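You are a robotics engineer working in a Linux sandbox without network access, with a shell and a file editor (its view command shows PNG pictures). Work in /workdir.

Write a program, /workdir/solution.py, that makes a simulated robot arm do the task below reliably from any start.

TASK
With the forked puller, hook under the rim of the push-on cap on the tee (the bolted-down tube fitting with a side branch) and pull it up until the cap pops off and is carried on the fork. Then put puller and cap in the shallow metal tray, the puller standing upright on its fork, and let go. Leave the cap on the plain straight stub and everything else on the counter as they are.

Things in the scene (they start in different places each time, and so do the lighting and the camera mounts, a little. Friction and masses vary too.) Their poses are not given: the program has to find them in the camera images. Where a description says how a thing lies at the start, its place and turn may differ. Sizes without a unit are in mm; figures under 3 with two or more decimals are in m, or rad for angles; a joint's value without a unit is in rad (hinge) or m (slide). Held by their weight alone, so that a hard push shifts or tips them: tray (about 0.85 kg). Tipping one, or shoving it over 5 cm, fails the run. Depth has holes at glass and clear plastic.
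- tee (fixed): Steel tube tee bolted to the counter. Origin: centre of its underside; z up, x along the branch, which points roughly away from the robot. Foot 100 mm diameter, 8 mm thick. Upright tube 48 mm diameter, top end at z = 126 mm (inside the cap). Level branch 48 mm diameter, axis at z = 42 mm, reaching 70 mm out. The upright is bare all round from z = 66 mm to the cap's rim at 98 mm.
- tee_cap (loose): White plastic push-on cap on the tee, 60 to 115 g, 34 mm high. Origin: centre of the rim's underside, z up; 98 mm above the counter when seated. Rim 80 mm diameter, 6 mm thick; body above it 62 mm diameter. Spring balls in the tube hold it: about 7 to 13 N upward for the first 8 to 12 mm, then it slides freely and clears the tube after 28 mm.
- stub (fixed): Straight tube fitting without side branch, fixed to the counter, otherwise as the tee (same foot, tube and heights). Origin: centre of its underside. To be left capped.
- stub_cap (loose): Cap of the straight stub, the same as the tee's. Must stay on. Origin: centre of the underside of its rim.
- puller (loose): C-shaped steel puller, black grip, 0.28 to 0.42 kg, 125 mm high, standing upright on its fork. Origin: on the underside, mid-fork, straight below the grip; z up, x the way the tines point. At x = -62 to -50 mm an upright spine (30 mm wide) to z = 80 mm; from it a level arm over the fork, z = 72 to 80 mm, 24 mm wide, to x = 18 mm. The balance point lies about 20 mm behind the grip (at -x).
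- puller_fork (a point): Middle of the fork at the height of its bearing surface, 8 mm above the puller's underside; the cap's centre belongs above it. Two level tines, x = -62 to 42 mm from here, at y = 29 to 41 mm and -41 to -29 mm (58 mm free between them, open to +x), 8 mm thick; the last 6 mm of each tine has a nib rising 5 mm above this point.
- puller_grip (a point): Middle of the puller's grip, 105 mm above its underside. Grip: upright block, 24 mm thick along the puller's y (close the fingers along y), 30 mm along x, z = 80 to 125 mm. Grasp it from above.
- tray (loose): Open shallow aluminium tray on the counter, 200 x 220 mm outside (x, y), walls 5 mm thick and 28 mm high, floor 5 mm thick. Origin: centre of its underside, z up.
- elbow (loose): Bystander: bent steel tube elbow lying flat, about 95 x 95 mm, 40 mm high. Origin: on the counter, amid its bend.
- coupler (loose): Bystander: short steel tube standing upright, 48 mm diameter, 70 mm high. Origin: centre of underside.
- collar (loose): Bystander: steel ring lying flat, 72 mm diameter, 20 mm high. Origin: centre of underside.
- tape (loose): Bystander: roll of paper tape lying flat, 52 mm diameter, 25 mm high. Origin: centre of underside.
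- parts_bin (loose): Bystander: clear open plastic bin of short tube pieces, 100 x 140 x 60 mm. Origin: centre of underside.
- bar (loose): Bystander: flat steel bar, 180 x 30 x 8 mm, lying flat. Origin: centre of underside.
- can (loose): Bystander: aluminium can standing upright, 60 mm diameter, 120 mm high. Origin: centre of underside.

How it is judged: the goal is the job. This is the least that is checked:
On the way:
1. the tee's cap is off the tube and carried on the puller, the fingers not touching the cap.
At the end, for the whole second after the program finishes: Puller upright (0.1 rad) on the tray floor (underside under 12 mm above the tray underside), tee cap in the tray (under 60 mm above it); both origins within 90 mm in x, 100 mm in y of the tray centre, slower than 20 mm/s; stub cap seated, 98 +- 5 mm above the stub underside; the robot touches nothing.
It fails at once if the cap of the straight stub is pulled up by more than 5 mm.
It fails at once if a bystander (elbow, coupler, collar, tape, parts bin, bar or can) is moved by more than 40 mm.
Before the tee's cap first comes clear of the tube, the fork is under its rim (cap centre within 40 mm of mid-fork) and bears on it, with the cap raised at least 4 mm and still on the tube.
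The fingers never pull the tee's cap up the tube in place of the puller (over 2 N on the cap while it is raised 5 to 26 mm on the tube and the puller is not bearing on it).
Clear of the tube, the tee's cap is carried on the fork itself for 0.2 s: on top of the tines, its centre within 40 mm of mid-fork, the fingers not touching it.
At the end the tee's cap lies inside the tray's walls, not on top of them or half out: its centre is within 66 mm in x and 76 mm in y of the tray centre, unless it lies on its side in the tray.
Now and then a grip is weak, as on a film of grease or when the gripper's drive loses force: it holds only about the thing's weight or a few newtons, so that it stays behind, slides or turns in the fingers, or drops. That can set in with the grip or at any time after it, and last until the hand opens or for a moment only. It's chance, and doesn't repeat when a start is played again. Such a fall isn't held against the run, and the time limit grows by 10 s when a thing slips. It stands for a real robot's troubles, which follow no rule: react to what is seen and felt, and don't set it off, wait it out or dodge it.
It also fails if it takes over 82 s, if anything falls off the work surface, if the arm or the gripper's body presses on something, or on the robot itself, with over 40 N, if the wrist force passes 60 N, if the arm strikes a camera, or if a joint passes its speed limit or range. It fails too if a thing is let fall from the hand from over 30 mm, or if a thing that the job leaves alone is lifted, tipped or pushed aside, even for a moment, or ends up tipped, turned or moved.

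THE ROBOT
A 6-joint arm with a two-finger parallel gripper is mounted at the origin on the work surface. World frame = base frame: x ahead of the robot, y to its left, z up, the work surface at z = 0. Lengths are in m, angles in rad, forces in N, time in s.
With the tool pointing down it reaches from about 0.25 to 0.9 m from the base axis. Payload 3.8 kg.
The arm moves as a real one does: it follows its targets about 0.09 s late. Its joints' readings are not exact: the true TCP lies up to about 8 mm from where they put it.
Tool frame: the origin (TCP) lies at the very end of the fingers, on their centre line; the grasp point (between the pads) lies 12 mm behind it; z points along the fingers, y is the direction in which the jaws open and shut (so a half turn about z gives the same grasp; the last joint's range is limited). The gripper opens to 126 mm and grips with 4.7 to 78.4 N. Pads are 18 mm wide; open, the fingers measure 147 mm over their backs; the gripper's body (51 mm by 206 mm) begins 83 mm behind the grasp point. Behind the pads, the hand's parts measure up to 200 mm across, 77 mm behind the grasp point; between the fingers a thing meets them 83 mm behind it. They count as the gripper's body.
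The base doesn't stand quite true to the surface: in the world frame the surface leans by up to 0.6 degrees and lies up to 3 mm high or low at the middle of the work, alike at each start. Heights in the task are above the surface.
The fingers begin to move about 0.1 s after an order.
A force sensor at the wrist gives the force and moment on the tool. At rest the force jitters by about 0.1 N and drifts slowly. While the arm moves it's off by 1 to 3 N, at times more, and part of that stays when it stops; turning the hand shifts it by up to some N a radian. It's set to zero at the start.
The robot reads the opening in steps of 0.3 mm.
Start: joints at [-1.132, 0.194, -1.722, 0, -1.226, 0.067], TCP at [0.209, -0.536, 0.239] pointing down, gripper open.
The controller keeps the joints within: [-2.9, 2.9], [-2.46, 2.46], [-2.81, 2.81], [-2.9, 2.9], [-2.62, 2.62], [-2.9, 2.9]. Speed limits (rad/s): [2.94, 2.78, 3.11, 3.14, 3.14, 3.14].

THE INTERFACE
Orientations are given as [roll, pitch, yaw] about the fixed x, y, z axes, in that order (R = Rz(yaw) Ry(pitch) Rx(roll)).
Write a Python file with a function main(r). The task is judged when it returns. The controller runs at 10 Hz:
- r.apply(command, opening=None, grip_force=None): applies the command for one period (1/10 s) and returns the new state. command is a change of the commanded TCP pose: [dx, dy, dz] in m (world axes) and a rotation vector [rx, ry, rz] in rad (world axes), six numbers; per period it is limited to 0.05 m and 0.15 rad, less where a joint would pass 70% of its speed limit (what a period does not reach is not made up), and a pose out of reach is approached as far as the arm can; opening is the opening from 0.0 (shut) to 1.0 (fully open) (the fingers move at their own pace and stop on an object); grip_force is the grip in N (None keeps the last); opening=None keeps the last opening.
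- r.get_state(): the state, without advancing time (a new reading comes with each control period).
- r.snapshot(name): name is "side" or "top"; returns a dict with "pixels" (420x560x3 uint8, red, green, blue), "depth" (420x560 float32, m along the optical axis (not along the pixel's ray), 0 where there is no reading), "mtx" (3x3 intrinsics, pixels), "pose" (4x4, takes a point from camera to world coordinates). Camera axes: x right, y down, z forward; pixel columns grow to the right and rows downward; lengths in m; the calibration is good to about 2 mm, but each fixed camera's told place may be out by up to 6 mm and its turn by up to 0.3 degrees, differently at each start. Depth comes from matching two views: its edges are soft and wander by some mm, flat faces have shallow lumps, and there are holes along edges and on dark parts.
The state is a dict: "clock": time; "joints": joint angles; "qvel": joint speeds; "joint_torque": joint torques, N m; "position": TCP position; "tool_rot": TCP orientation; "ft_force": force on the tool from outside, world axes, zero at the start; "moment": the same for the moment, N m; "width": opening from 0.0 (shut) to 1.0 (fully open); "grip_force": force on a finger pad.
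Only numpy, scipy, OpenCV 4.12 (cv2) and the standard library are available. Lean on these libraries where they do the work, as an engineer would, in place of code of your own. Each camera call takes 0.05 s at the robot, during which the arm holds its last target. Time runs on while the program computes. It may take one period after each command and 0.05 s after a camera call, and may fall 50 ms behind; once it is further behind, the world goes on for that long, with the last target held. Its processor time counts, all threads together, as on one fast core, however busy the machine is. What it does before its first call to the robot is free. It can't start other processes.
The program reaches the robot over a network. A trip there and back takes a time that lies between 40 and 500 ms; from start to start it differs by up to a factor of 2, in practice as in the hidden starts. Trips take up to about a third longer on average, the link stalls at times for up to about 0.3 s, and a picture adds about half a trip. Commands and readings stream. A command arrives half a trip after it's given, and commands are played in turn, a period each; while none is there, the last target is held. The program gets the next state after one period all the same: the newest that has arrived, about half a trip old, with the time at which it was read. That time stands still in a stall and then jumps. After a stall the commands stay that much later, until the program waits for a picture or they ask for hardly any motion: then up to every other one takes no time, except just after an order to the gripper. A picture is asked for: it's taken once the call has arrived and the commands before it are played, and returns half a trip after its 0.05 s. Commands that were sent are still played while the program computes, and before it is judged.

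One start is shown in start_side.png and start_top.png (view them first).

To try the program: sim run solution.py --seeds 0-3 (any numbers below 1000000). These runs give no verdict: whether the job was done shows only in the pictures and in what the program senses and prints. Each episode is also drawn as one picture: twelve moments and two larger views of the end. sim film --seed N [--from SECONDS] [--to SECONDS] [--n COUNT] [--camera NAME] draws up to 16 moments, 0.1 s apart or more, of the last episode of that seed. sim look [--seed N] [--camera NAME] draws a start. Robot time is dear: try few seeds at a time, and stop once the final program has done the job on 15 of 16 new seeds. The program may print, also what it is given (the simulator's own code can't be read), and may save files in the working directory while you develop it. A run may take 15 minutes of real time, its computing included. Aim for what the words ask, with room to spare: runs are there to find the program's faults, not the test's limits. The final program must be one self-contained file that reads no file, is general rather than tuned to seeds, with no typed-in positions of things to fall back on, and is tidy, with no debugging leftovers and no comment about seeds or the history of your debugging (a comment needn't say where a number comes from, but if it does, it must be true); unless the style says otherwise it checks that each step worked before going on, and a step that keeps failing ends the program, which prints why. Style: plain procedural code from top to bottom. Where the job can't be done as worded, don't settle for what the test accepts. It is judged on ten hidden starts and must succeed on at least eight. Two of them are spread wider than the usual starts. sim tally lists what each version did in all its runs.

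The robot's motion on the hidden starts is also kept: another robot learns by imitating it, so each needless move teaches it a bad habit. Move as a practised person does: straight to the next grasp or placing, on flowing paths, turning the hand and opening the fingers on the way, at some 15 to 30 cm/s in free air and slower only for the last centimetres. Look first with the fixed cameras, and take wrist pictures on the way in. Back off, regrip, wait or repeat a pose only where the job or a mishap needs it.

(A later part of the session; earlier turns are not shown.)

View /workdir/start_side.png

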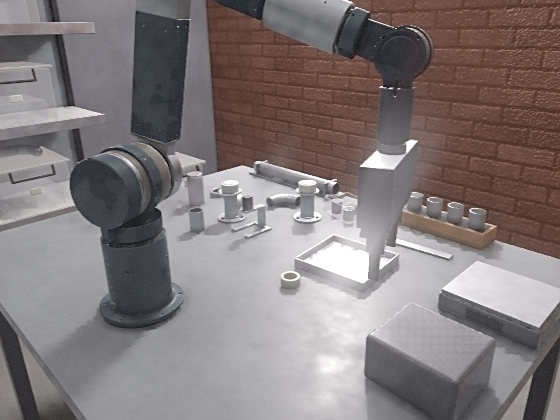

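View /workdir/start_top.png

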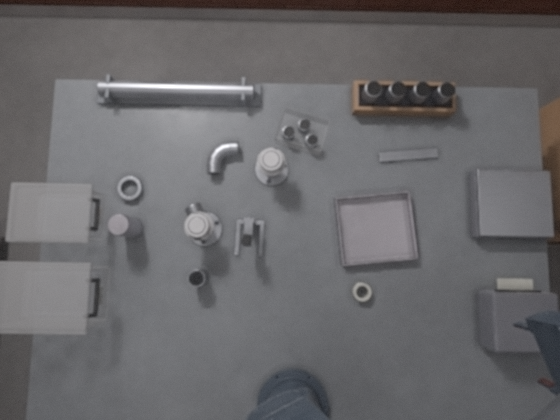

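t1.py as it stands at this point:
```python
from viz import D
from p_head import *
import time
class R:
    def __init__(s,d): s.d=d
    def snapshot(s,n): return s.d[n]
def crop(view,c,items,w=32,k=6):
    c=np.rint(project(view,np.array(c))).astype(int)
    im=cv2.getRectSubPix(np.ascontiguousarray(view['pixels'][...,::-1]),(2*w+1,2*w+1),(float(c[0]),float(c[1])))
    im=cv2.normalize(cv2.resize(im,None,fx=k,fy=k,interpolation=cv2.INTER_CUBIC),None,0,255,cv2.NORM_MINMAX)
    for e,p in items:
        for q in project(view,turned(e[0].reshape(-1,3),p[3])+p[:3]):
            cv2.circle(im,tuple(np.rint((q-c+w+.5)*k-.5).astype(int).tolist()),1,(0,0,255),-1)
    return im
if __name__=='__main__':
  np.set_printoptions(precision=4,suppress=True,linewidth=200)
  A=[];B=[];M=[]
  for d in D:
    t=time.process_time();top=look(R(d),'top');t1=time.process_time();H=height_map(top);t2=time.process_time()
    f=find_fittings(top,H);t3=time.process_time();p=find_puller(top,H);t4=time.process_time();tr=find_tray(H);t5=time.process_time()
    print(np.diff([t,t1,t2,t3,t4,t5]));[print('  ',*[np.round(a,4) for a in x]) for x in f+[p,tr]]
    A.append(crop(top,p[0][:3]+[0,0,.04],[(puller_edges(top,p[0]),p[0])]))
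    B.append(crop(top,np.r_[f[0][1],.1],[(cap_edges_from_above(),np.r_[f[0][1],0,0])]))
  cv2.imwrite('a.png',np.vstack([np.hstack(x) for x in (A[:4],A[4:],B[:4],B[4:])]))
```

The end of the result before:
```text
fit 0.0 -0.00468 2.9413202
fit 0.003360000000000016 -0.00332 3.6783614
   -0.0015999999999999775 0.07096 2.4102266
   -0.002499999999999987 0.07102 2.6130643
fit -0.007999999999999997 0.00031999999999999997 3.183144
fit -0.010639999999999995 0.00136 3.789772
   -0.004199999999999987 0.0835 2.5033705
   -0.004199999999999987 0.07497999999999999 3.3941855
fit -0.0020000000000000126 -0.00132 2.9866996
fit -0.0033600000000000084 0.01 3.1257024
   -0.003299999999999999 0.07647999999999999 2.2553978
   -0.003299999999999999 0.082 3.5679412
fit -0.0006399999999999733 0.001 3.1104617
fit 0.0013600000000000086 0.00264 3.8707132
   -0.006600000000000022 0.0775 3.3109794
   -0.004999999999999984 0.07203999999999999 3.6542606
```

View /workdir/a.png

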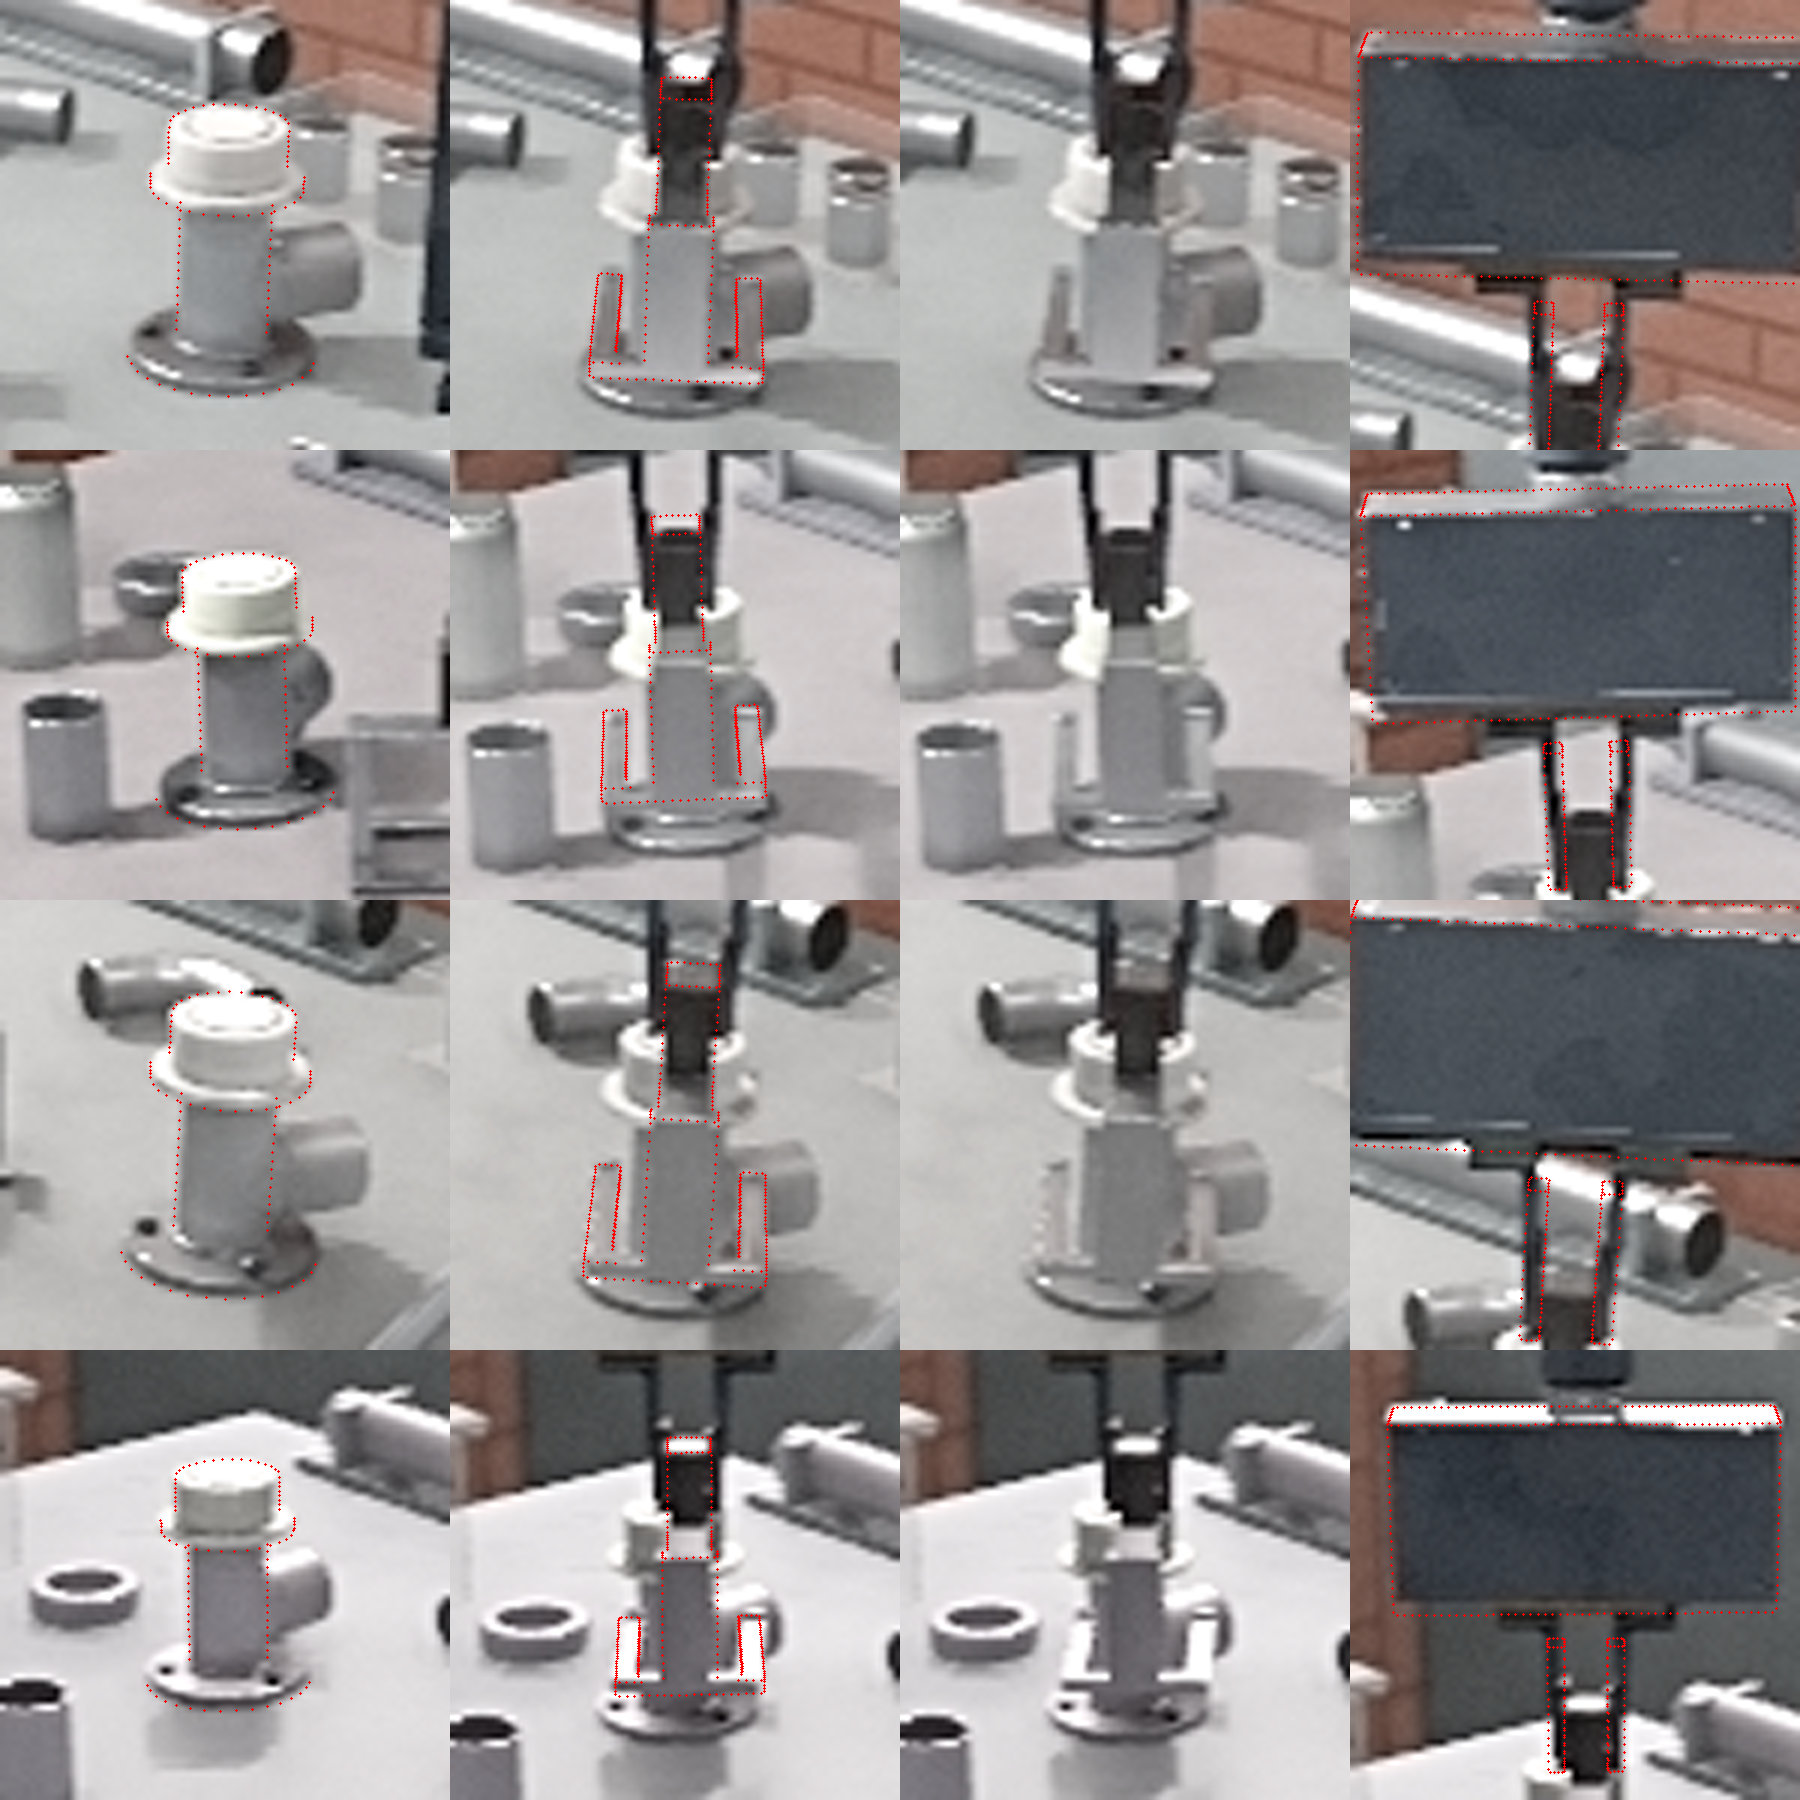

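```bash
cd /workdir; cat > p_x.py <<'E'

GRIP_TCP=0.091; FORK_HEIGHT=0.0765; STANDOFF=0.095; GRIP_FORCE=75
def fitting_edges(view, xy):
    sight = xy - view["pose"][:2, 3]
    left = np.array([-sight[1], sight[0], 0]) / np.linalg.norm(sight)
    points=[]
    for radius, low, high, runs in ((0.024, 0.014, 0.088, 4), (0.040, 0.098, 0.104, 1), (0.031, 0.110, 0.130, 2)):
        points += [radius * s * left + [0, 0, z] for s in (-1, 1) for z in np.linspace(low, high, 4 * runs)]
    tangents=[[0,0,1.]]*len(points)
    ahead=np.cross(left,[0,0,1])
    for radius,z,a0,a1 in ((.031,.132,-1.4,1.4),(.040,.098,1.7,4.58)):
        for a in np.linspace(a0,a1,16):
            points.append(radius*(np.cos(a)*ahead+np.sin(a)*left)+[0,0,z]); tangents.append(-np.sin(a)*ahead+np.cos(a)*left)
    return (np.reshape(points,(-1,4,3)),np.reshape(tangents,(-1,4,3))),left

def step(r, arm, target, opening=None, force=None):
    d = target - arm["target"]
    arm["state"] = r.apply(np.r_[d[:3], 0, 0, d[3]], opening, force)
    arm["target"] = target
    return arm["state"]

def route(start, legs, blend=5):
    times, poses = [0.0], [start]
    for pose, speed in legs:
        pose=np.array(pose,float); d = pose - poses[-1]
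        times.append(times[-1] + max(np.linalg.norm(d[:3]) / speed, abs(d[3]) / 1.2, 1e-3)); poses.append(pose)
    t = np.arange(1 - blend, np.ceil(times[-1] / DT) + blend) * DT
    w = np.hanning(blend + 2)[1:-1]
    return np.stack([np.convolve(np.interp(t, times, c), w / w.sum(), "valid") for c in np.array(poses).T], 1)[1:]

def move(r, arm, legs, opening=None):
    for p in route(arm["target"], legs): step(r, arm, p, opening)
def hold(r, arm, n, o=None, f=None):
    for _ in range(n): step(r, arm, arm["target"], o, f)

def main(r):
    top=look(r,"top"); side=look(r,"side"); H=height_map(top)
    tee=find_fittings(top,H)[0][1]; p=find_puller(top,H)[0]; tray=find_tray(H)[0]
    pl=(top["plane"]+side["plane"])/2; Z=lambda xy: pl@np.r_[xy[:2],1]+GRIP_TCP
    e,left=fitting_edges(side,tee); ts,sc=fit_edges(side,e,np.r_[tee,0,0],[np.r_[left*.016,0],[0,0,.008,0]])
    s=r.get_state(); arm=dict(target=np.r_[s["position"],s["tool_rot"][2]],state=s)
    v=tee-side["pose"][:2,3]; ins=np.arctan2(v[1],v[0]); turn=wrap(ins-p[3])
    y0=arm["target"][3]
    g=min((p[3]+k*np.pi for k in range(-2,3)),key=lambda g:abs(g-y0)+10*(max(abs(g),abs(g+turn-.4))>2.5))
    print(tee,p,tray,ins,g,turn)
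    move(r,arm,[(np.r_[p[:2],.18,g],.28),(np.r_[p[:2],Z(p),g],.15)],.6)
    hold(r,arm,6,0,GRIP_FORCE)
    pre=tee-.095*heading(ins)
    move(r,arm,[(np.r_[p[:2],.25,g],.2),(np.r_[pre,.25,g+turn],.25),(np.r_[pre,Z(tee)+FORK_HEIGHT,g+turn],.15)])
    hold(r,arm,2); v=look(r,"side"); v["plane"]=side["plane"]
    p0=np.r_[pre,FORK_HEIGHT+ts[2],ins]
    q,sc=fit_edges(v,puller_edges(v,p0),p0,[np.r_[left*.02,0],[0,0,.012,0]])
    off=(ts-q)[:2]@left[:2]; print('off',off,q[2]-ts[2],sc)
    u=heading(ins); base=arm["target"].copy(); a=-.095
    hold(r,arm,1); f0=arm["state"]["ft_force"]
    for i in range(100):
        a+=np.interp(a,[-.07,-.058,-.022,-.01],[.07,.04,.04,.012])*DT*min(1,(i+1)/3)
        s=step(r,arm,base+np.r_[(a+.095)*u+off*min(1,(i+1)/4)*left[:2],0,0])
        f=s["ft_force"]-f0
        if -f[:2]@u>2 or a>.035: print('hit',a,(s["position"][:2]-tee)@u); break
    b=arm["target"].copy(); reached=(s["position"][:2]-tee)@u
    c=b+np.r_[(reached-.008-a)*u,0,0]
    move(r,arm,[(c+[0,0,.008,0],.04),(c+[0,0,.04,0],.04),(c+[0,0,.08,0],.12)])
    look(r,"side")
    move(r,arm,[(np.r_[tray,c[2]+.08,g+turn-.7],.22),(np.r_[tray,Z(tray)+.04,g+turn-.7],.18)])
    look(r,"side"); hold(r,arm,2); f0=arm["state"]["ft_force"]
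    for i in range(40):
        s=step(r,arm,arm["target"]-[0,0,.002,0])
        if s["ft_force"][2]-f0[2]>3: print('down',s["position"][2]-Z(tray)); break
    hold(r,arm,3);hold(r,arm,5,.55)
    move(r,arm,[(arm["target"]+[0,0,.08,0],.2)])
    look(r,"side")
    move(r,arm,[(np.r_[.19,-.235,.25,arm["target"][3]-.3],.3)]); look(r,"top")
E
cat p_head.py p_x.py dbg.py > x.py; sim run x.py --seeds 2-7
```

```text
seed 2: ran (23.73 s, 0.12 s of it while the program computed)
  peaks (forces smoothed over 0.04 s; joint_speed as a share of its limit): {'wrist_N': 31.05, 'joint_speed': 0.28}
  printed:
    [ 0.5285 -0.0765] [0.4687 0.115  0.     2.5984] [ 0.564 -0.312] 0.7138860591894034 -0.5431853071795811 -1.8845212872208086
    off 0.002839999999999966 0.078 2.2289007
    hit 0.010315412944958857 0.007685074036404034
    down 0.006684247092626647
    LOG data/r3468409780.pkl
seed 3: ran (24.48 s, 0.12 s of it while the program computed)
  peaks (forces smoothed over 0.04 s; joint_speed as a share of its limit): {'wrist_N': 48.9, 'joint_speed': 0.25}
  printed:
    [0.569  0.3147] [0.5755 0.0492 0.     0.9984] [ 0.447 -0.273] 0.8923500547335944 0.9984073464102106 -0.10605729167661604
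    off 0.0060600000000000905 0.0885 3.2984266
    hit 0.010315412944958857 0.0071494704037282485
    down 0.004645969004455672
    LOG data/r3471140200.pkl
seed 4: ran (24.52 s, 0.12 s of it while the program computed)
  peaks (forces smoothed over 0.04 s; joint_speed as a share of its limit): {'wrist_N': 53.74, 'joint_speed': 0.24}
  printed:
    [0.6248 0.0178] [0.4876 0.1262 0.     0.8984] [ 0.621 -0.201] 0.7155507695553618 0.8984073464102105 -0.18285657685484846
    off 0.0006599999999999471 0.07998 1.8822687
    hit 0.017515412944958855 0.01401820731257344
    down 0.006525073395726749
    LOG data/r3468623957.pkl
seed 5: ran (24.42 s, 0.12 s of it while the program computed)
  peaks (forces smoothed over 0.04 s; joint_speed as a share of its limit): {'wrist_N': 46.39, 'joint_speed': 0.27}
  printed:
    [0.5495 0.289 ] [ 0.4915 -0.0552  0.      1.1848] [ 0.435 -0.339] 0.8915595934618883 1.1848073464102107 -0.2932477529483224
    off 0.00777999999999989 0.0795 1.991858
    hit 0.011515412944958857 0.008357837883458284
    down 0.006559874509326338
    LOG data/r3469114275.pkl
seed 6: ran (26.11 s, 0.09 s of it while the program computed)
  peaks (forces smoothed over 0.04 s; joint_speed as a share of its limit): {'wrist_N': 41.65, 'joint_speed': 0.37}
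  printed:
    [0.63 0.09] [ 0.4467 -0.0208  0.     -1.6744] [ 0.567 -0.291] 0.7470877748215282 -1.6743926535897915 2.4214804284113196
    off 0.004080000000000013 0.08796 1.7009981
    hit 0.025915412944958853 0.02322228188228436
    down 0.005400326153237017
    LOG data/r3495684064.pkl
seed 7: ran (26.32 s, 0.07 s of it while the program computed)
  peaks (forces smoothed over 0.04 s; joint_speed as a share of its limit): {'wrist_N': 21.94, 'joint_speed': 0.37}
  printed:
    [0.568  0.2465] [ 0.4393  0.1104  0.     -0.9416] [ 0.489 -0.363] 0.8592655027093141 -0.9415926535897912 1.800858156299105
    off 0.007839999999999986 0.07002 2.3910062
    hit 0.022315412944958854 0.01660738166228649
    down 0.01527009869214363
    LOG data/r3497121077.pkl
seed 2 drawn, picture: /workdir/pics/film_18_2.png
seed 3 drawn, picture: /workdir/pics/film_18_3.png
seed 4 drawn, picture: /workdir/pics/film_18_4.png
seed 5 drawn, picture: /workdir/pics/film_18_5.png
seed 6 drawn, picture: /workdir/pics/film_18_6.png
seed 7 drawn, picture: /workdir/pics/film_18_7.png
6 run
```

```bash
cd /workdir; cat > t4.py <<'E'
from t1 import *
import pickle,sys
rows=[];plots=[]
for f in sys.argv[1:]:
    log,pics=pickle.load(open(f'data/r{f}.pkl','rb'))
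    row=[]
    for n,i,s,v in pics[2:]:
        V=look(R({n:v}),n)
        row.append(crop(V,s['position']-[0,0,.04] if n=='side' else np.r_[pics[-2][2]['position'][:2],0],[],w=44,k=3))
    rows.append(np.hstack(row))
cv2.imwrite('a.png',np.vstack(rows))
E
cat > lg.py <<'E'
import pickle,sys,numpy as np
np.set_printoptions(precision=1,suppress=True,linewidth=200,floatmode='fixed')
log,pics=pickle.load(open(f'data/r{sys.argv[1]}.pkl','rb'))
c=np.cumsum([s['cmd'] for s in log],0)[:,:3]+pics[0][2]['position']
print([(n,i,round(s['clock'],1)) for n,i,s,v in pics])
for i,s in enumerate(log):
    if float(sys.argv[2])<=s['clock']<=float(sys.argv[3]): print(i,'%.2f'%s['clock'],c[i]*1e3,s['position']*1e3,s['ft_force'],s['moment']*10,'%.1f %.0f'%(s['width']*126,s['grip_force']))
E
python3 t4.py 3468409780 3471140200 3468623957 3469114275 3495684064 3497121077; python3 lg.py 3468623957 10.5 21;  python3 lg.py 3497121077 12.5 17
```

View /workdir/a.png

```text
[('top', 0, 0.2), ('side', 0, 0.5), ('side', 70, 7.9), ('side', 133, 14.4), ('side', 154, 16.8), ('side', 193, 21.0), ('top', 212, 23.2)]
96 10.58 [622.1  16.4 164.4] [620.4  13.9 165.5] [ 1.5 -0.1 -4.2] [ 0.4 -1.0  0.2] 23.5 75
97 10.68 [623.0  17.2 164.4] [621.4  14.7 165.5] [ 1.2 -0.1 -3.9] [ 0.6 -1.0  0.1] 23.5 75
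98 10.78 [624.0  17.9 164.4] [622.3  15.5 165.5] [ 1.3 -0.2 -4.2] [ 0.3 -1.0  0.2] 23.5 75
99 10.88 [624.9  18.7 164.4] [623.2  16.3 165.5] [ 1.1 -0.1 -3.9] [ 0.6 -1.0  0.3] 23.5 75
100 10.98 [625.8  19.5 164.4] [624.1  17.1 165.5] [ 1.6  0.1 -4.0] [ 0.4 -0.9  0.1] 23.5 75
101 11.07 [626.7  20.3 164.4] [624.9  17.8 165.5] [ 1.5  0.1 -3.9] [ 0.5 -1.1  0.3] 23.5 75
102 11.18 [627.6  21.1 164.4] [625.8  18.6 165.5] [ 1.5 -0.1 -3.9] [ 0.3 -1.1  0.1] 23.5 75
103 11.28 [628.5  21.9 164.4] [626.8  19.5 165.5] [ 1.3 -0.1 -3.9] [ 0.5 -1.2  0.1] 23.5 75
104 11.38 [629.4  22.7 164.4] [627.7  20.2 165.5] [ 1.0  0.2 -3.9] [ 0.6 -1.1  0.2] 23.5 75
105 11.48 [630.3  23.5 164.4] [628.6  21.0 165.5] [ 1.7  0.2 -4.2] [ 0.4 -1.1  0.2] 23.5 75
106 11.58 [631.2  24.2 164.4] [629.5  21.8 165.5] [ 1.3 -0.1 -4.2] [ 0.6 -1.0  0.2] 23.5 75
107 11.68 [632.1  25.0 164.4] [630.4  22.6 165.5] [ 1.5 -0.0 -4.0] [ 0.6 -1.1  0.1] 23.5 75
108 11.78 [633.0  25.8 164.4] [631.3  23.4 165.5] [ 1.5 -0.2 -4.1] [ 0.5 -1.1  0.1] 23.5 75
109 11.88 [633.9  26.6 164.4] [632.2  24.2 165.5] [ 1.2 -0.1 -3.8] [ 0.5 -1.0  0.1] 23.5 75
110 11.98 [634.8  27.4 164.4] [633.2  25.0 165.5] [ 1.5 -0.1 -3.9] [ 0.7 -1.1  0.4] 23.5 75
111 12.08 [635.7  28.2 164.4] [634.1  25.8 165.5] [ 1.6 -0.1 -4.1] [ 0.5 -1.1  0.1] 23.5 75
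112 12.18 [636.6  29.0 164.4] [634.8  26.5 165.5] [ 0.5 -1.4 -4.0] [-3.2  1.8  0.4] 23.5 75
113 12.28 [637.5  29.7 164.4] [635.2  27.1 165.3] [-0.9 -2.0 -3.7] [-5.5  5.4  0.4] 23.5 75
114 12.38 [637.3  29.6 164.6] [635.7  27.8 165.1] [-2.0 -2.5 -3.8] [-6.1  8.8  0.2] 23.5 75
115 12.47 [636.5  28.9 165.4] [636.4  28.5 165.0] [-3.1 -2.7 -4.5] [-7.0 11.5  0.1] 23.5 75
116 12.58 [634.9  27.4 166.9] [636.6  28.7 164.9] [-3.4 -3.8 -4.7] [-9.8 12.7  0.3] 23.5 75
117 12.68 [632.7  25.5 169.1] [636.5  28.7 165.0] [-2.5 -3.7 -4.5] [-9.6 10.6  0.5] 23.5 75
118 12.78 [630.7  23.8 171.7] [636.3  28.7 165.0] [-1.2 -3.5 -4.0] [-9.3  6.8  0.7] 23.5 75
119 12.88 [629.5  22.7 174.8] [635.9  28.7 166.9] [-0.1 -1.5 -5.1] [-4.0  3.6  0.4] 23.5 75
120 12.97 [629.0  22.3 178.5] [634.5  27.8 170.7] [ 1.9  0.2 -3.8] [ 0.9 -1.6  0.3] 23.5 75
121 13.08 [628.9  22.2 182.4] [631.6  25.2 175.3] [ 1.2  0.3 -3.9] [ 0.4 -0.7  0.1] 23.5 75
122 13.18 [628.9  22.2 186.4] [630.2  23.4 178.9] [ 1.9 -0.0 -4.0] [ 0.3 -1.2  0.3] 23.5 75
123 13.28 [628.9  22.2 190.4] [628.5  22.2 181.4] [ 2.8  0.6 -8.6] [ 1.6 -4.7  0.1] 23.5 75
124 13.38 [628.9  22.2 194.4] [626.1  21.5 183.6] [ 2.0  0.7 -9.7] [ 1.0 -3.9  0.3] 23.5 75
125 13.48 [628.9  22.2 198.7] [625.8  21.3 187.4] [  1.5   0.5 -10.3] [ 1.5 -2.0  0.2] 23.5 75
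126 13.57 [628.9  22.2 204.4] [627.4  21.4 192.9] [ 1.3  0.2 -4.9] [ 0.7 -1.2  0.3] 23.5 75
127 13.68 [628.9  22.2 212.4] [628.9  21.5 198.7] [ 1.2  0.5 -4.6] [ 0.6 -1.1  0.3] 23.5 75
128 13.78 [628.9  22.2 222.6] [628.8  21.5 203.9] [ 1.3 -0.0 -5.3] [ 0.6 -1.4  0.2] 23.5 75
129 13.88 [628.9  22.2 232.7] [628.5  21.4 211.5] [ 1.4  0.1 -5.5] [ 0.5 -1.1  0.1] 23.5 75
130 13.98 [628.9  22.2 240.1] [628.8  21.5 221.3] [ 1.2  0.4 -4.2] [ 0.4 -1.1  0.1] 23.5 75
131 14.08 [628.9  22.2 243.6] [629.4  21.5 232.2] [ 2.0  0.9 -4.6] [ 0.4 -0.9  0.2] 23.5 75
132 14.18 [628.9  22.2 244.4] [630.0  21.6 240.9] [ 1.5 -0.1 -3.7] [ 0.6 -0.9  0.4] 23.5 75
133 14.56 [628.8  20.4 244.4] [629.2  21.5 245.9] [ 1.6  0.0 -4.7] [ 0.5 -0.8  0.3] 23.5 75
134 14.66 [628.5  13.0 244.4] [629.2  21.5 245.9] [ 1.5 -0.0 -4.6] [ 0.5 -1.1  0.4] 23.5 75
135 14.76 [628.0  -1.6 244.4] [629.3  20.3 245.9] [ 1.6  0.6 -4.7] [ 1.6 -1.2  0.1] 23.5 75
136 14.86 [627.3 -21.8 244.4] [629.4  14.6 245.9] [ 1.6  1.2 -4.9] [ 2.4 -1.0  0.3] 23.5 75
137 14.95 [626.5 -43.8 244.4] [629.6   3.1 246.0] [ 1.0  1.5 -4.9] [ 2.2 -0.7  0.3] 23.5 75
138 15.05 [625.8 -65.7 244.4] [629.5 -15.9 246.9] [ 1.6  0.4 -4.7] [ 1.1 -1.4  0.1] 23.5 75
139 15.15 [625.0 -87.7 244.4] [628.6 -38.2 247.1] [ 1.7  0.3 -5.9] [ 0.3 -1.1  0.1] 23.5 75
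140 15.26 [ 624.2 -109.7  244.4] [626.6 -62.6 247.2] [ 2.0 -0.6 -3.8] [ 0.2 -1.3  0.2] 23.5 75
141 15.36 [ 623.4 -131.7  244.4] [624.4 -84.7 247.6] [ 1.6 -0.9 -5.5] [ 0.2 -0.5  0.1] 23.5 75
142 15.46 [ 622.7 -153.7  244.4] [ 623.4 -106.6  249.5] [ 0.3  0.3 -3.8] [ 0.3 -0.5  0.1] 23.5 75
143 15.56 [ 621.9 -174.1  243.1] [ 622.9 -128.6  250.3] [ 0.9 -0.7 -4.8] [ 0.1 -1.1  0.1] 23.5 75
144 15.66 [ 621.4 -189.6  237.8] [ 622.1 -150.6  250.2] [ 0.9 -0.9 -5.0] [-0.3 -0.8  0.1] 23.5 75
145 15.76 [ 621.1 -198.1  226.7] [ 621.4 -171.5  249.3] [ 1.5 -1.3 -4.3] [-1.2 -1.4  0.3] 23.5 75
146 15.86 [ 621.0 -200.7  210.9] [ 619.6 -188.2  245.0] [ 1.4 -2.4 -3.1] [-2.0 -1.2  0.1] 23.5 75
147 15.96 [ 621.0 -201.0  193.2] [ 621.2 -198.9  235.1] [ 1.0 -1.6 -4.2] [-1.8 -0.7  0.0] 23.5 75
148 16.05 [ 621.0 -201.0  175.2] [ 624.3 -203.0  222.0] [ 0.8 -1.7 -4.0] [-1.4 -2.2  0.1] 23.5 75
149 16.16 [ 621.0 -201.0  157.8] [ 622.6 -202.7  200.4] [ 1.0 -0.1 -5.0] [ 0.2 -0.9  0.1] 23.5 75
150 16.25 [ 621.0 -201.0  143.4] [ 621.3 -202.4  182.6] [ 0.1 -0.5 -4.8] [-0.2 -0.9  0.2] 23.5 75
151 16.36 [ 621.0 -201.0  134.1] [ 621.3 -202.4  163.7] [ 0.8 -0.1 -5.3] [-0.2 -1.1  0.2] 23.5 75
152 16.46 [ 621.0 -201.0  130.2] [ 621.2 -202.4  148.1] [ 1.1 -0.6 -5.4] [-0.1 -1.6 -0.0] 23.5 75
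153 16.55 [ 621.0 -201.0  129.4] [ 620.6 -202.2  137.5] [ 1.0 -1.3 -5.6] [-0.1 -1.2  0.1] 23.5 75
154 16.92 [ 621.0 -201.0  129.4] [ 621.4 -202.4  130.6] [ 1.1 -0.5 -4.6] [-0.2 -1.1  0.1] 23.5 75
155 17.02 [ 621.0 -201.0  129.4] [ 621.4 -202.4  130.6] [ 0.8 -0.4 -4.6] [-0.1 -1.1 -0.2] 23.5 75
156 17.12 [ 621.0 -201.0  127.4] [ 621.4 -202.4  130.6] [ 1.0 -0.3 -4.6] [-0.2 -1.0  0.0] 23.5 75
157 17.22 [ 621.0 -201.0  125.4] [ 621.4 -202.4  130.6] [ 0.8 -0.3 -4.4] [-0.0 -0.8 -0.1] 23.5 75
158 17.32 [ 621.0 -201.0  123.4] [ 621.6 -202.5  129.9] [ 1.2 -0.2 -4.0] [-0.1 -1.1  0.1] 23.5 75
159 17.43 [ 621.0 -201.0  121.4] [ 621.4 -202.4  128.0] [ 1.0 -0.4 -4.5] [-0.1 -1.3  0.1] 23.5 75
160 17.52 [ 621.0 -201.0  119.4] [ 621.1 -202.3  125.3] [ 0.9  0.0 -4.7] [-0.1 -1.1 -0.0] 23.5 75
161 17.62 [ 621.0 -201.0  117.4] [ 621.1 -202.3  122.9] [ 1.0 -0.5 -4.7] [-0.0 -1.1  0.0] 23.5 75
162 17.73 [ 621.0 -201.0  115.4] [ 621.1 -202.3  120.8] [ 1.2 -0.2 -4.6] [-0.2 -1.0  0.0] 23.5 75
163 17.82 [ 621.0 -201.0  113.4] [ 621.1 -202.3  118.9] [ 1.0 -0.5 -4.2] [-0.3 -1.1  0.0] 23.5 75
164 17.93 [ 621.0 -201.0  111.4] [ 621.1 -202.3  116.9] [ 1.0 -0.1 -4.4] [-0.1 -1.1  0.0] 23.5 75
165 18.02 [ 621.0 -201.0  109.4] [ 621.1 -202.3  114.9] [ 1.0 -0.5 -4.3] [-0.2 -1.1  0.0] 23.5 75
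166 18.12 [ 621.0 -201.0  107.4] [ 621.1 -202.3  112.9] [ 1.3 -0.3 -4.4] [-0.2 -1.3  0.1] 23.5 75
167 18.22 [ 621.0 -201.0  105.4] [ 621.2 -201.9  111.0] [ 1.2 -0.6 -4.8] [-0.0 -1.1 -0.0] 23.5 75
168 18.32 [ 621.0 -201.0  103.4] [ 621.4 -201.5  108.9] [ 1.0 -0.4 -4.7] [-0.0 -1.2  0.2] 23.5 75
169 18.43 [ 621.0 -201.0  101.4] [ 621.4 -201.5  106.9] [ 1.0 -0.4 -4.5] [-0.2 -1.1 -0.0] 23.5 75
170 18.52 [ 621.0 -201.0   99.4] [ 621.4 -201.5  104.9] [ 0.9 -0.7 -4.6] [-0.2 -1.1  0.0] 23.5 75
171 18.62 [ 621.0 -201.0   97.4] [ 621.4 -201.5  102.9] [ 1.0 -0.3 -4.6] [-0.1 -1.2  0.1] 23.5 75
172 18.73 [ 621.0 -201.0   95.4] [ 621.4 -201.5  100.9] [ 1.1 -0.4 -4.5] [-0.1 -1.1  0.1] 23.5 75
173 18.82 [ 621.0 -201.0   93.4] [ 621.4 -201.5   98.9] [ 1.0 -0.4 -5.0] [-0.2 -0.9  0.1] 23.5 75
174 18.92 [ 621.0 -201.0   91.4] [ 621.4 -201.5   97.0] [ 0.9 -0.5 -4.6] [-0.2 -1.0  0.0] 23.5 75
175 19.02 [ 621.0 -201.0   89.4] [ 621.6 -201.6   95.9] [-3.4  1.5 21.7] [ 0.3  5.7 -0.1] 23.5 75
176 19.12 [ 621.0 -201.0   89.4] [ 622.0 -201.7   95.9] [-6.3  1.7 32.4] [ 0.9 11.2 -0.3] 23.5 75
177 19.22 [ 621.0 -201.0   89.4] [ 622.7 -202.1   95.8] [-8.2  5.6 51.5] [10.2 16.8 -0.7] 23.5 75
178 19.32 [ 621.0 -201.0   89.4] [ 622.8 -202.2   95.8] [-8.5  5.6 52.6] [10.2 17.6 -0.8] 23.5 75
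179 19.43 [ 621.0 -201.0   89.4] [ 622.9 -202.2   95.8] [-8.7  5.6 52.7] [10.1 17.7 -1.0] 23.5 75
180 19.52 [ 621.0 -201.0   89.4] [ 622.9 -202.2   95.8] [-8.6  5.6 52.6] [10.2 17.7 -0.8] 23.5 75
181 19.62 [ 621.0 -201.0   89.4] [ 623.3 -202.3   94.0] [ 2.2 -0.5  1.3] [-0.2 -1.0  0.1] 29.7 0
182 19.73 [ 621.0 -201.0   89.4] [ 622.0 -202.0   91.2] [ 0.2 -0.5 -0.7] [0.1 0.2 0.0] 49.7 0
183 19.82 [ 621.0 -201.0   89.4] [ 621.6 -201.9   90.5] [ 0.8 -0.3  0.3] [ 0.1 -0.5  0.2] 66.1 0
184 19.93 [ 621.0 -201.0   91.1] [ 621.6 -201.9   90.4] [ 0.9 -0.1  0.1] [-0.0 -0.2  0.1] 69.0 0
185 20.02 [ 621.0 -201.0   97.7] [ 621.6 -201.9   90.4] [ 0.9 -0.2  0.2] [ 0.0 -0.2  0.1] 69.2 0
186 20.12 [ 621.0 -201.0  111.1] [ 621.6 -201.9   90.4] [ 0.8 -0.2  0.0] [-0.0 -0.3  0.2] 69.2 0
187 20.23 [ 621.0 -201.0  129.4] [ 619.2 -201.2   91.0] [ 1.8 -0.2 -1.3] [-0.1 -0.5  0.1] 69.2 0
188 20.32 [ 621.0 -201.0  147.7] [ 615.6 -200.3  100.1] [ 0.7 -0.6 -1.8] [ 0.0 -0.1  0.2] 69.2 0
189 20.43 [ 621.0 -201.0  161.1] [ 617.9 -200.9  120.7] [ 1.6 -1.1 -0.3] [ 0.1 -0.4  0.0] 69.2 0
190 20.52 [ 621.0 -201.0  167.7] [ 620.7 -201.7  142.9] [ 1.3 -0.6  0.9] [ 0.1 -0.6  0.2] 69.2 0
191 20.62 [ 621.0 -201.0  169.4] [ 621.6 -201.9  158.1] [ 1.1 -0.4  1.1] [-0.0 -0.3 -0.1] 69.2 0
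192 20.73 [ 621.0 -201.0  169.4] [ 621.9 -202.0  168.0] [ 0.8 -0.6  0.9] [-0.1 -0.2  0.1] 69.2 0
[('top', 0, 0.2), ('side', 0, 0.4), ('side', 76, 8.3), ('side', 144, 15.5), ('side', 183, 19.6), ('side', 216, 23.1), ('top', 232, 25.0)]
118 12.57 [572.7 264.0 163.9] [569.9 259.7 165.0] [-1.2 -0.2 -2.8] [ 0.6 -0.3  0.2] 23.5 75
119 12.68 [573.5 264.9 163.9] [570.8 260.7 165.0] [-0.9  0.3 -2.9] [ 0.6 -0.2  0.1] 23.5 75
120 12.78 [574.3 265.8 163.9] [571.5 261.5 165.0] [-1.1 -0.0 -2.9] [ 0.6 -0.2  0.2] 23.5 75
121 12.88 [575.1 266.7 163.9] [572.3 262.4 165.0] [-1.1  0.2 -2.8] [ 0.7 -0.3  0.2] 23.5 75
122 12.98 [575.8 267.6 163.9] [573.0 263.3 165.0] [-1.7 -0.9 -3.1] [-2.1  1.5  0.3] 23.5 75
123 13.07 [576.6 268.5 163.9] [573.3 263.9 164.8] [-2.6 -2.0 -2.9] [-5.0  3.8  0.2] 23.5 75
124 13.18 [576.4 268.3 164.1] [573.8 264.6 164.6] [-3.9 -2.5 -3.1] [-6.3  7.8 -0.1] 23.5 75
125 13.28 [575.7 267.4 164.7] [574.4 265.4 164.5] [-4.8 -3.3 -3.8] [-8.3 10.0 -0.1] 23.5 75
126 13.38 [574.2 265.7 166.1] [574.8 266.1 164.3] [-5.8 -6.0 -4.5] [-14.8  12.5   0.3] 23.5 75
127 13.47 [572.1 263.3 167.9] [575.1 266.5 164.0] [-6.2 -7.0 -4.0] [-19.0  13.8   0.6] 23.5 75
128 13.57 [570.1 260.9 170.1] [575.1 266.5 164.0] [-6.0 -6.9 -3.6] [-18.7  13.5   0.7] 23.5 75
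129 13.68 [568.6 259.2 172.8] [575.0 266.4 164.0] [-5.6 -6.8 -3.4] [-17.9  12.4   0.9] 23.5 75
130 13.78 [567.9 258.4 176.2] [574.8 266.3 164.2] [-5.1 -6.4 -5.4] [-16.7  10.9   0.9] 23.5 75
131 13.88 [567.7 258.1 180.0] [573.8 265.8 166.0] [-2.9 -2.0 -4.2] [-5.3  4.2  0.3] 23.5 75
132 13.97 [567.7 258.1 184.0] [572.0 264.9 169.2] [-0.9  0.2 -3.4] [ 0.5 -0.3  0.3] 23.5 75
133 14.07 [567.7 258.1 188.0] [569.4 263.0 173.2] [-1.7 -0.1 -3.0] [ 0.7  0.2 -0.0] 23.5 75
134 14.18 [567.7 258.1 192.0] [568.1 260.6 177.4] [-1.3 -0.2 -2.7] [0.3 0.0 0.3] 23.5 75
135 14.28 [567.7 258.1 196.1] [567.2 258.6 180.7] [-0.9  0.6 -5.0] [ 2.2 -0.9  0.3] 23.5 75
136 14.38 [567.7 258.1 200.8] [565.5 256.8 183.1] [-0.4  0.6 -5.5] [ 1.7 -1.8  0.0] 23.5 75
137 14.47 [567.7 258.1 207.5] [564.8 256.1 186.1] [-1.6  0.6 -9.7] [3.0 0.4 0.1] 23.5 75
138 14.58 [567.7 258.1 216.9] [565.8 256.4 191.4] [-0.8 -0.1 -6.3] [0.8 0.9 0.3] 23.5 75
139 14.68 [567.7 258.1 227.6] [567.4 257.1 197.2] [-1.2  0.0 -3.9] [ 0.6 -0.3  0.3] 23.5 75
140 14.78 [567.7 258.1 236.5] [567.9 257.4 202.5] [-1.1  0.2 -3.8] [ 0.6 -0.5  0.2] 23.5 75
141 14.88 [567.7 258.1 241.7] [567.6 257.2 209.8] [-1.1  0.2 -4.1] [ 0.7 -0.2  0.1] 23.5 75
142 14.97 [567.7 258.1 243.6] [567.6 257.2 218.3] [-1.2 -0.6 -3.8] [ 0.5 -0.3  0.1] 23.5 75
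143 15.08 [567.7 258.1 243.9] [568.2 257.5 230.2] [-0.6 -0.2 -2.9] [ 0.5 -0.4 -0.0] 23.5 75
144 15.60 [567.4 256.3 243.9] [568.0 257.4 245.2] [-1.1  0.0 -3.9] [ 0.7 -0.2  0.2] 23.5 75
145 15.70 [566.5 249.1 243.9] [568.0 257.3 245.2] [-1.1  0.2 -4.0] [1.2 0.0 0.3] 23.5 75
146 15.79 [564.7 234.5 243.9] [568.7 255.9 245.9] [-0.6  0.7 -4.4] [ 1.7 -0.2  0.1] 23.5 75
147 15.89 [562.1 214.5 243.9] [568.8 249.1 247.6] [-0.2  1.9 -3.1] [ 2.7 -1.3  0.1] 23.5 75
148 16.00 [559.4 192.7 243.9] [564.4 231.8 246.6] [-2.9  1.6 -3.2] [1.1 0.8 0.0] 23.5 75
149 16.09 [556.6 170.8 243.9] [561.4 212.6 245.5] [-1.3 -0.2 -3.7] [ 1.0 -0.4  0.1] 23.5 75
150 16.20 [553.9 149.0 243.9] [558.0 188.0 245.5] [-0.8 -0.1 -4.4] [ 0.4 -0.2  0.1] 23.5 75
151 16.29 [551.1 127.2 243.9] [555.6 167.8 245.8] [-1.1 -0.0 -4.5] [ 0.4 -0.4  0.2] 23.5 75
152 16.39 [548.3 105.4 243.9] [552.9 146.0 246.0] [-1.1  0.1 -3.6] [ 0.6 -0.5 -0.0] 23.5 75
153 16.49 [545.6  83.5 243.9] [550.0 124.2 246.0] [-0.4 -0.1 -3.0] [ 0.5 -0.7  0.3] 23.5 75
154 16.59 [542.8  61.7 243.9] [547.2 102.5 245.9] [-0.8 -0.2 -3.6] [ 0.5 -0.3  0.1] 23.5 75
155 16.69 [540.0  39.9 243.9] [544.3  80.7 246.0] [-0.2  0.8 -3.2] [ 0.5 -0.4  0.2] 23.5 75
156 16.79 [537.3  18.1 243.9] [541.5  59.0 246.0] [-0.6 -0.1 -3.8] [ 0.5 -0.5  0.2] 23.5 75
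157 16.90 [534.5  -3.8 243.9] [538.4  35.5 246.0] [-1.3 -0.3 -3.5] [ 0.5 -0.6  0.2] 23.5 75
158 17.00 [531.7 -25.6 243.9] [535.6  13.7 246.0] [-1.1 -0.1 -3.8] [ 0.4 -0.4  0.1] 23.5 75
```

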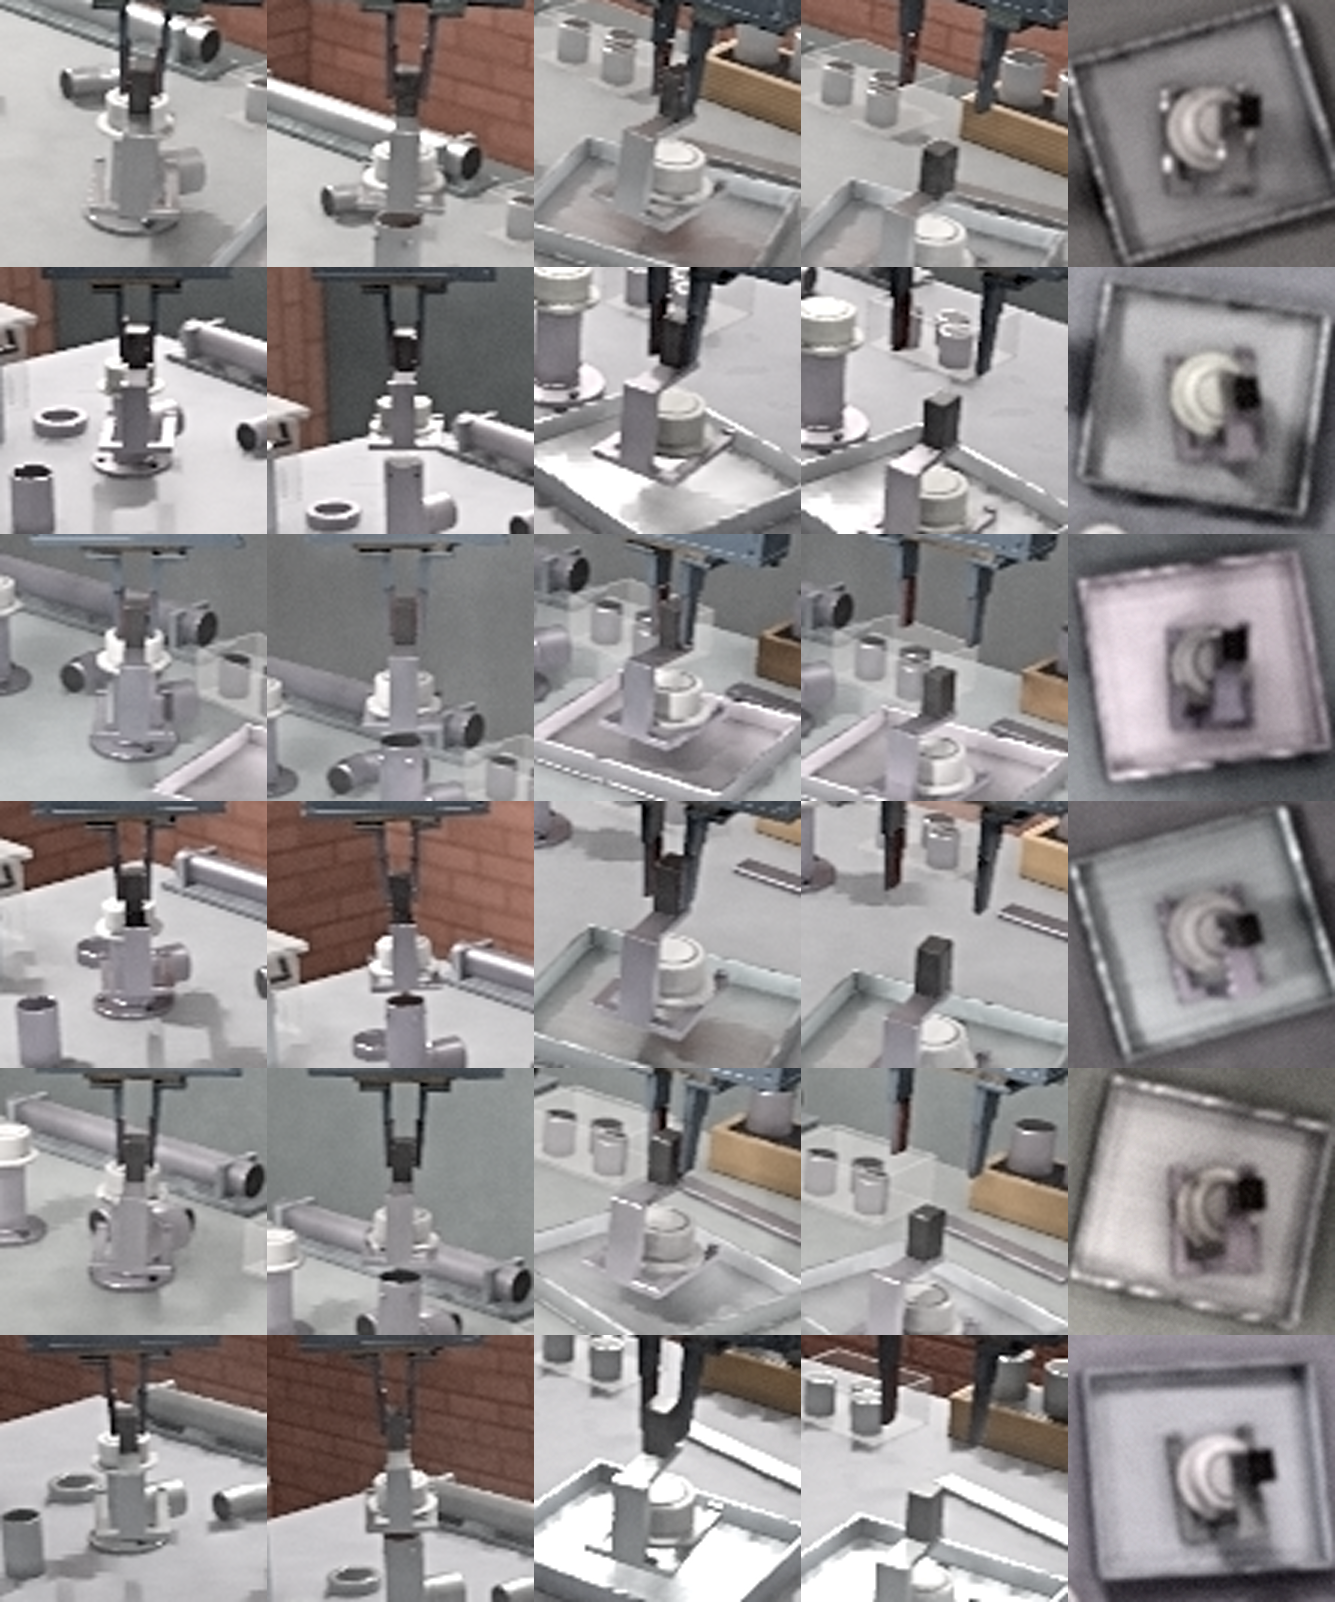

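```bash
cd /workdir; python3 - <<'E'
s=open('p_x.py').read()
s=s[:s.index('    pre=tee-.095')]+'''    for F in (20,14,10,7):
        b=arm["target"].copy()
        move(r,arm,[(b+[0,0,.015,0],.05)]); hold(r,arm,8,0,F); m=arm["state"]["moment"]; z=None; pk=0
        for i in range(30):
            s=step(r,arm,arm["target"]-[0,0,.0015,0]); f=s["ft_force"][2]; pk=max(pk,f)
            if z is None and f>0: z=s["position"][2]-Z(p)
            if f>25 or arm["target"][2]<b[2]-.007: break
        fs=[step(r,arm,arm["target"])["ft_force"][2] for _ in range(5)]
        print(F,m,z,pk,np.array(fs),arm["state"]["position"][2]-Z(p),arm["state"]["joints"][5],np.arctan2(p[1],p[0])-g+.0385/np.hypot(*p[:2]))
        hold(r,arm,4,.4); move(r,arm,[(b,.05)]); hold(r,arm,6,0,75)
'''
open('p_y.py','w').write(s)
E
cat p_head.py p_y.py dbg.py > y.py; sim run y.py --seeds 4-6
cat > t5.py <<'E'
from t1 import *
import pickle,sys
np.set_printoptions(precision=0,suppress=True,linewidth=200)
for f in sys.argv[1:]:
    log,pics=pickle.load(open(f'data/r{f}.pkl','rb'))
    n,i,s,v=pics[-2];V=look(R({n:v}),n);c=V['cloud'];d=np.linalg.norm(c[:,:2]-s['position'][:2],axis=1)
    print(np.histogram(c[d<.035,2],np.arange(0,.17,.01))[0],np.histogram(c[d<.06,2],np.arange(0,.17,.01))[0])
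E
python3 t5.py 3468409780 3471140200 3468623957 3469114275 3495684064 3497121077
```

```text
seed 4: ran (26.56 s, 0.09 s of it while the program computed)
  peaks (forces smoothed over 0.04 s; joint_speed as a share of its limit): {'wrist_N': 40.91, 'joint_speed': 0.24}
  printed:
    [0.6248 0.0178] [0.4876 0.1262 0.     0.8984] [ 0.621 -0.201] 0.7155507695553618 0.8984073464102105 -0.18285657685484846
    20 [ 0.0606 -0.0952  0.0187] 0.0012008541011101354 36.690191141635395 [39.7242 38.9843 38.2482 39.9512 39.8675] -0.001527077771914881 -0.569844820738452 -0.5686851018359568
    14 [ 0.0573 -0.0943  0.019 ] 6.194321730483565e-05 27.77525569360122 [28.1572 28.5394 28.2517 29.8937 29.8812] -0.0035175579561516207 -0.5697286455275885 -0.5686851018359568
    10 [ 0.0544 -0.0918  0.0211] 0.005826435024993762 20.45548593196 [19.6873 19.8924 19.6302 19.4918 19.4489] -0.00411748521692451 -0.569876498278996 -0.5686851018359568
    7 [ 0.0607 -0.0835  0.0146] 0.0011241606579893287 13.91662773858542 [14.1575 13.9421 14.0493 14.0638 14.0809] -0.004949315232458354 -0.5697670265892718 -0.5686851018359568
    LOG data/r3634310335.pkl
seed 5: ran (25.42 s, 0.11 s of it while the program computed)
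  peaks (forces smoothed over 0.04 s; joint_speed as a share of its limit): {'wrist_N': 44.22, 'joint_speed': 0.23}
  printed:
    [0.5495 0.289 ] [ 0.4915 -0.0552  0.      1.1848] [ 0.435 -0.339] 0.8915595934618883 1.1848073464102107 -0.2932477529483224
    20 [-0.0334 -0.023   0.048 ] 0.0011739277694069183 38.37955636178129 [40.4146 40.1009 43.1561 42.9794 43.2046] -0.0002888173614787465 -1.2203285448024777 -1.2189070362055183
    14 [-0.0126 -0.045   0.0544] -0.0004946492815337544 29.153249768602404 [29.5264 30.4331 31.0178 30.7802 30.8532] -0.0024925844830350624 -1.2201217009209537 -1.2189070362055183
    10 [-0.0743 -0.1295  0.0701] 0.01635223852843573 1.3094174885922099 [1.4338 1.0886 0.7952 0.7748 0.7768] -0.006691621773212003 -1.220208339791382 -1.2189070362055183
    7 [-0.0451 -0.0268  0.0686] 0.000864060869947017 14.937922310377687 [14.8902 14.4118 14.6252 14.7122 14.8073] -0.005035435882899328 -1.2201828169339468 -1.2189070362055183
    LOG data/r3641103461.pkl
seed 6: ran (25.47 s, 0.12 s of it while the program computed)
  peaks (forces smoothed over 0.04 s; joint_speed as a share of its limit): {'wrist_N': 45.3, 'joint_speed': 0.29}
  printed:
    [0.63 0.09] [ 0.4467 -0.0208  0.     -1.6744] [ 0.567 -0.291] 0.7470877748215282 -1.6743926535897915 2.4214804284113196
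    20 [-0.1195 -0.0038  0.0022] 0.0045408665735861 43.03565187529628 [43.9102 42.009  43.7817 44.0642 44.2665] 0.0008582992864452077 1.7128956398336561 1.7140026270718198
    14 [-0.1405 -0.0153 -0.0058] -0.00035562215904688665 30.810895299247456 [30.7034 29.8369 31.0972 31.2709 31.3433] -0.002653352422556196 1.7126211147441834 1.7140026270718198
    10 [-0.1193  0.013   0.0016] 0.0027247908926879977 21.830946275881583 [21.8132 21.4225 21.4225 21.976  22.219 ] -0.005005854320931119 1.712624911115778 1.7140026270718198
    7 [-0.0491  0.0011 -0.0068] 0.014872761463599851 15.140431756306915 [14.9061 14.8372 15.3223 15.4084 15.4214] -0.005628119653631358 1.7126314097056066 1.7140026270718198
    LOG data/r3637067489.pkl
seed 4 drawn, picture: /workdir/pics/film_21_4.png
seed 5 drawn, picture: /workdir/pics/film_21_5.png
seed 6 drawn, picture: /workdir/pics/film_21_6.png
3 run
[ 0  5 21 53 84 14 16 27 45 36 32 30 17  0  0  0] [ 96 204 127 145 128  56  58  64  80  36  34  31  17   0   0   0]
[ 19  33  63  52 105  24  23  33  44  28  29  34  34  13   0   0] [254 235 160 101 154  66  61  72  69  28  29  37  35  13   0   1]
[ 0  0  3 22 68 14 11 22 35 28 29 32 44  4  0  0] [ 84 127  88  90 110  29  30  40  37  30  29  32  44   4   0   0]
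[  0   9  41  45 105  30  24  24  50  36  40  45  44  10   0   0] [122 265 134 109 144  63  60  54  84  36  44  47  44  10   0   0]
[ 0 13 21 24 84 16  4 15 38 25 29 27 37  8  0  0] [111 174  80  60 114  33   9  29  67  25  29  27  37   8   0   0]
[ 0  0 16 28 49 16 11 26 51 32 28 30 26  1  0  0] [138 171 105  83  79  30  27  40  81  32  28  30  26   1   0   0]
```

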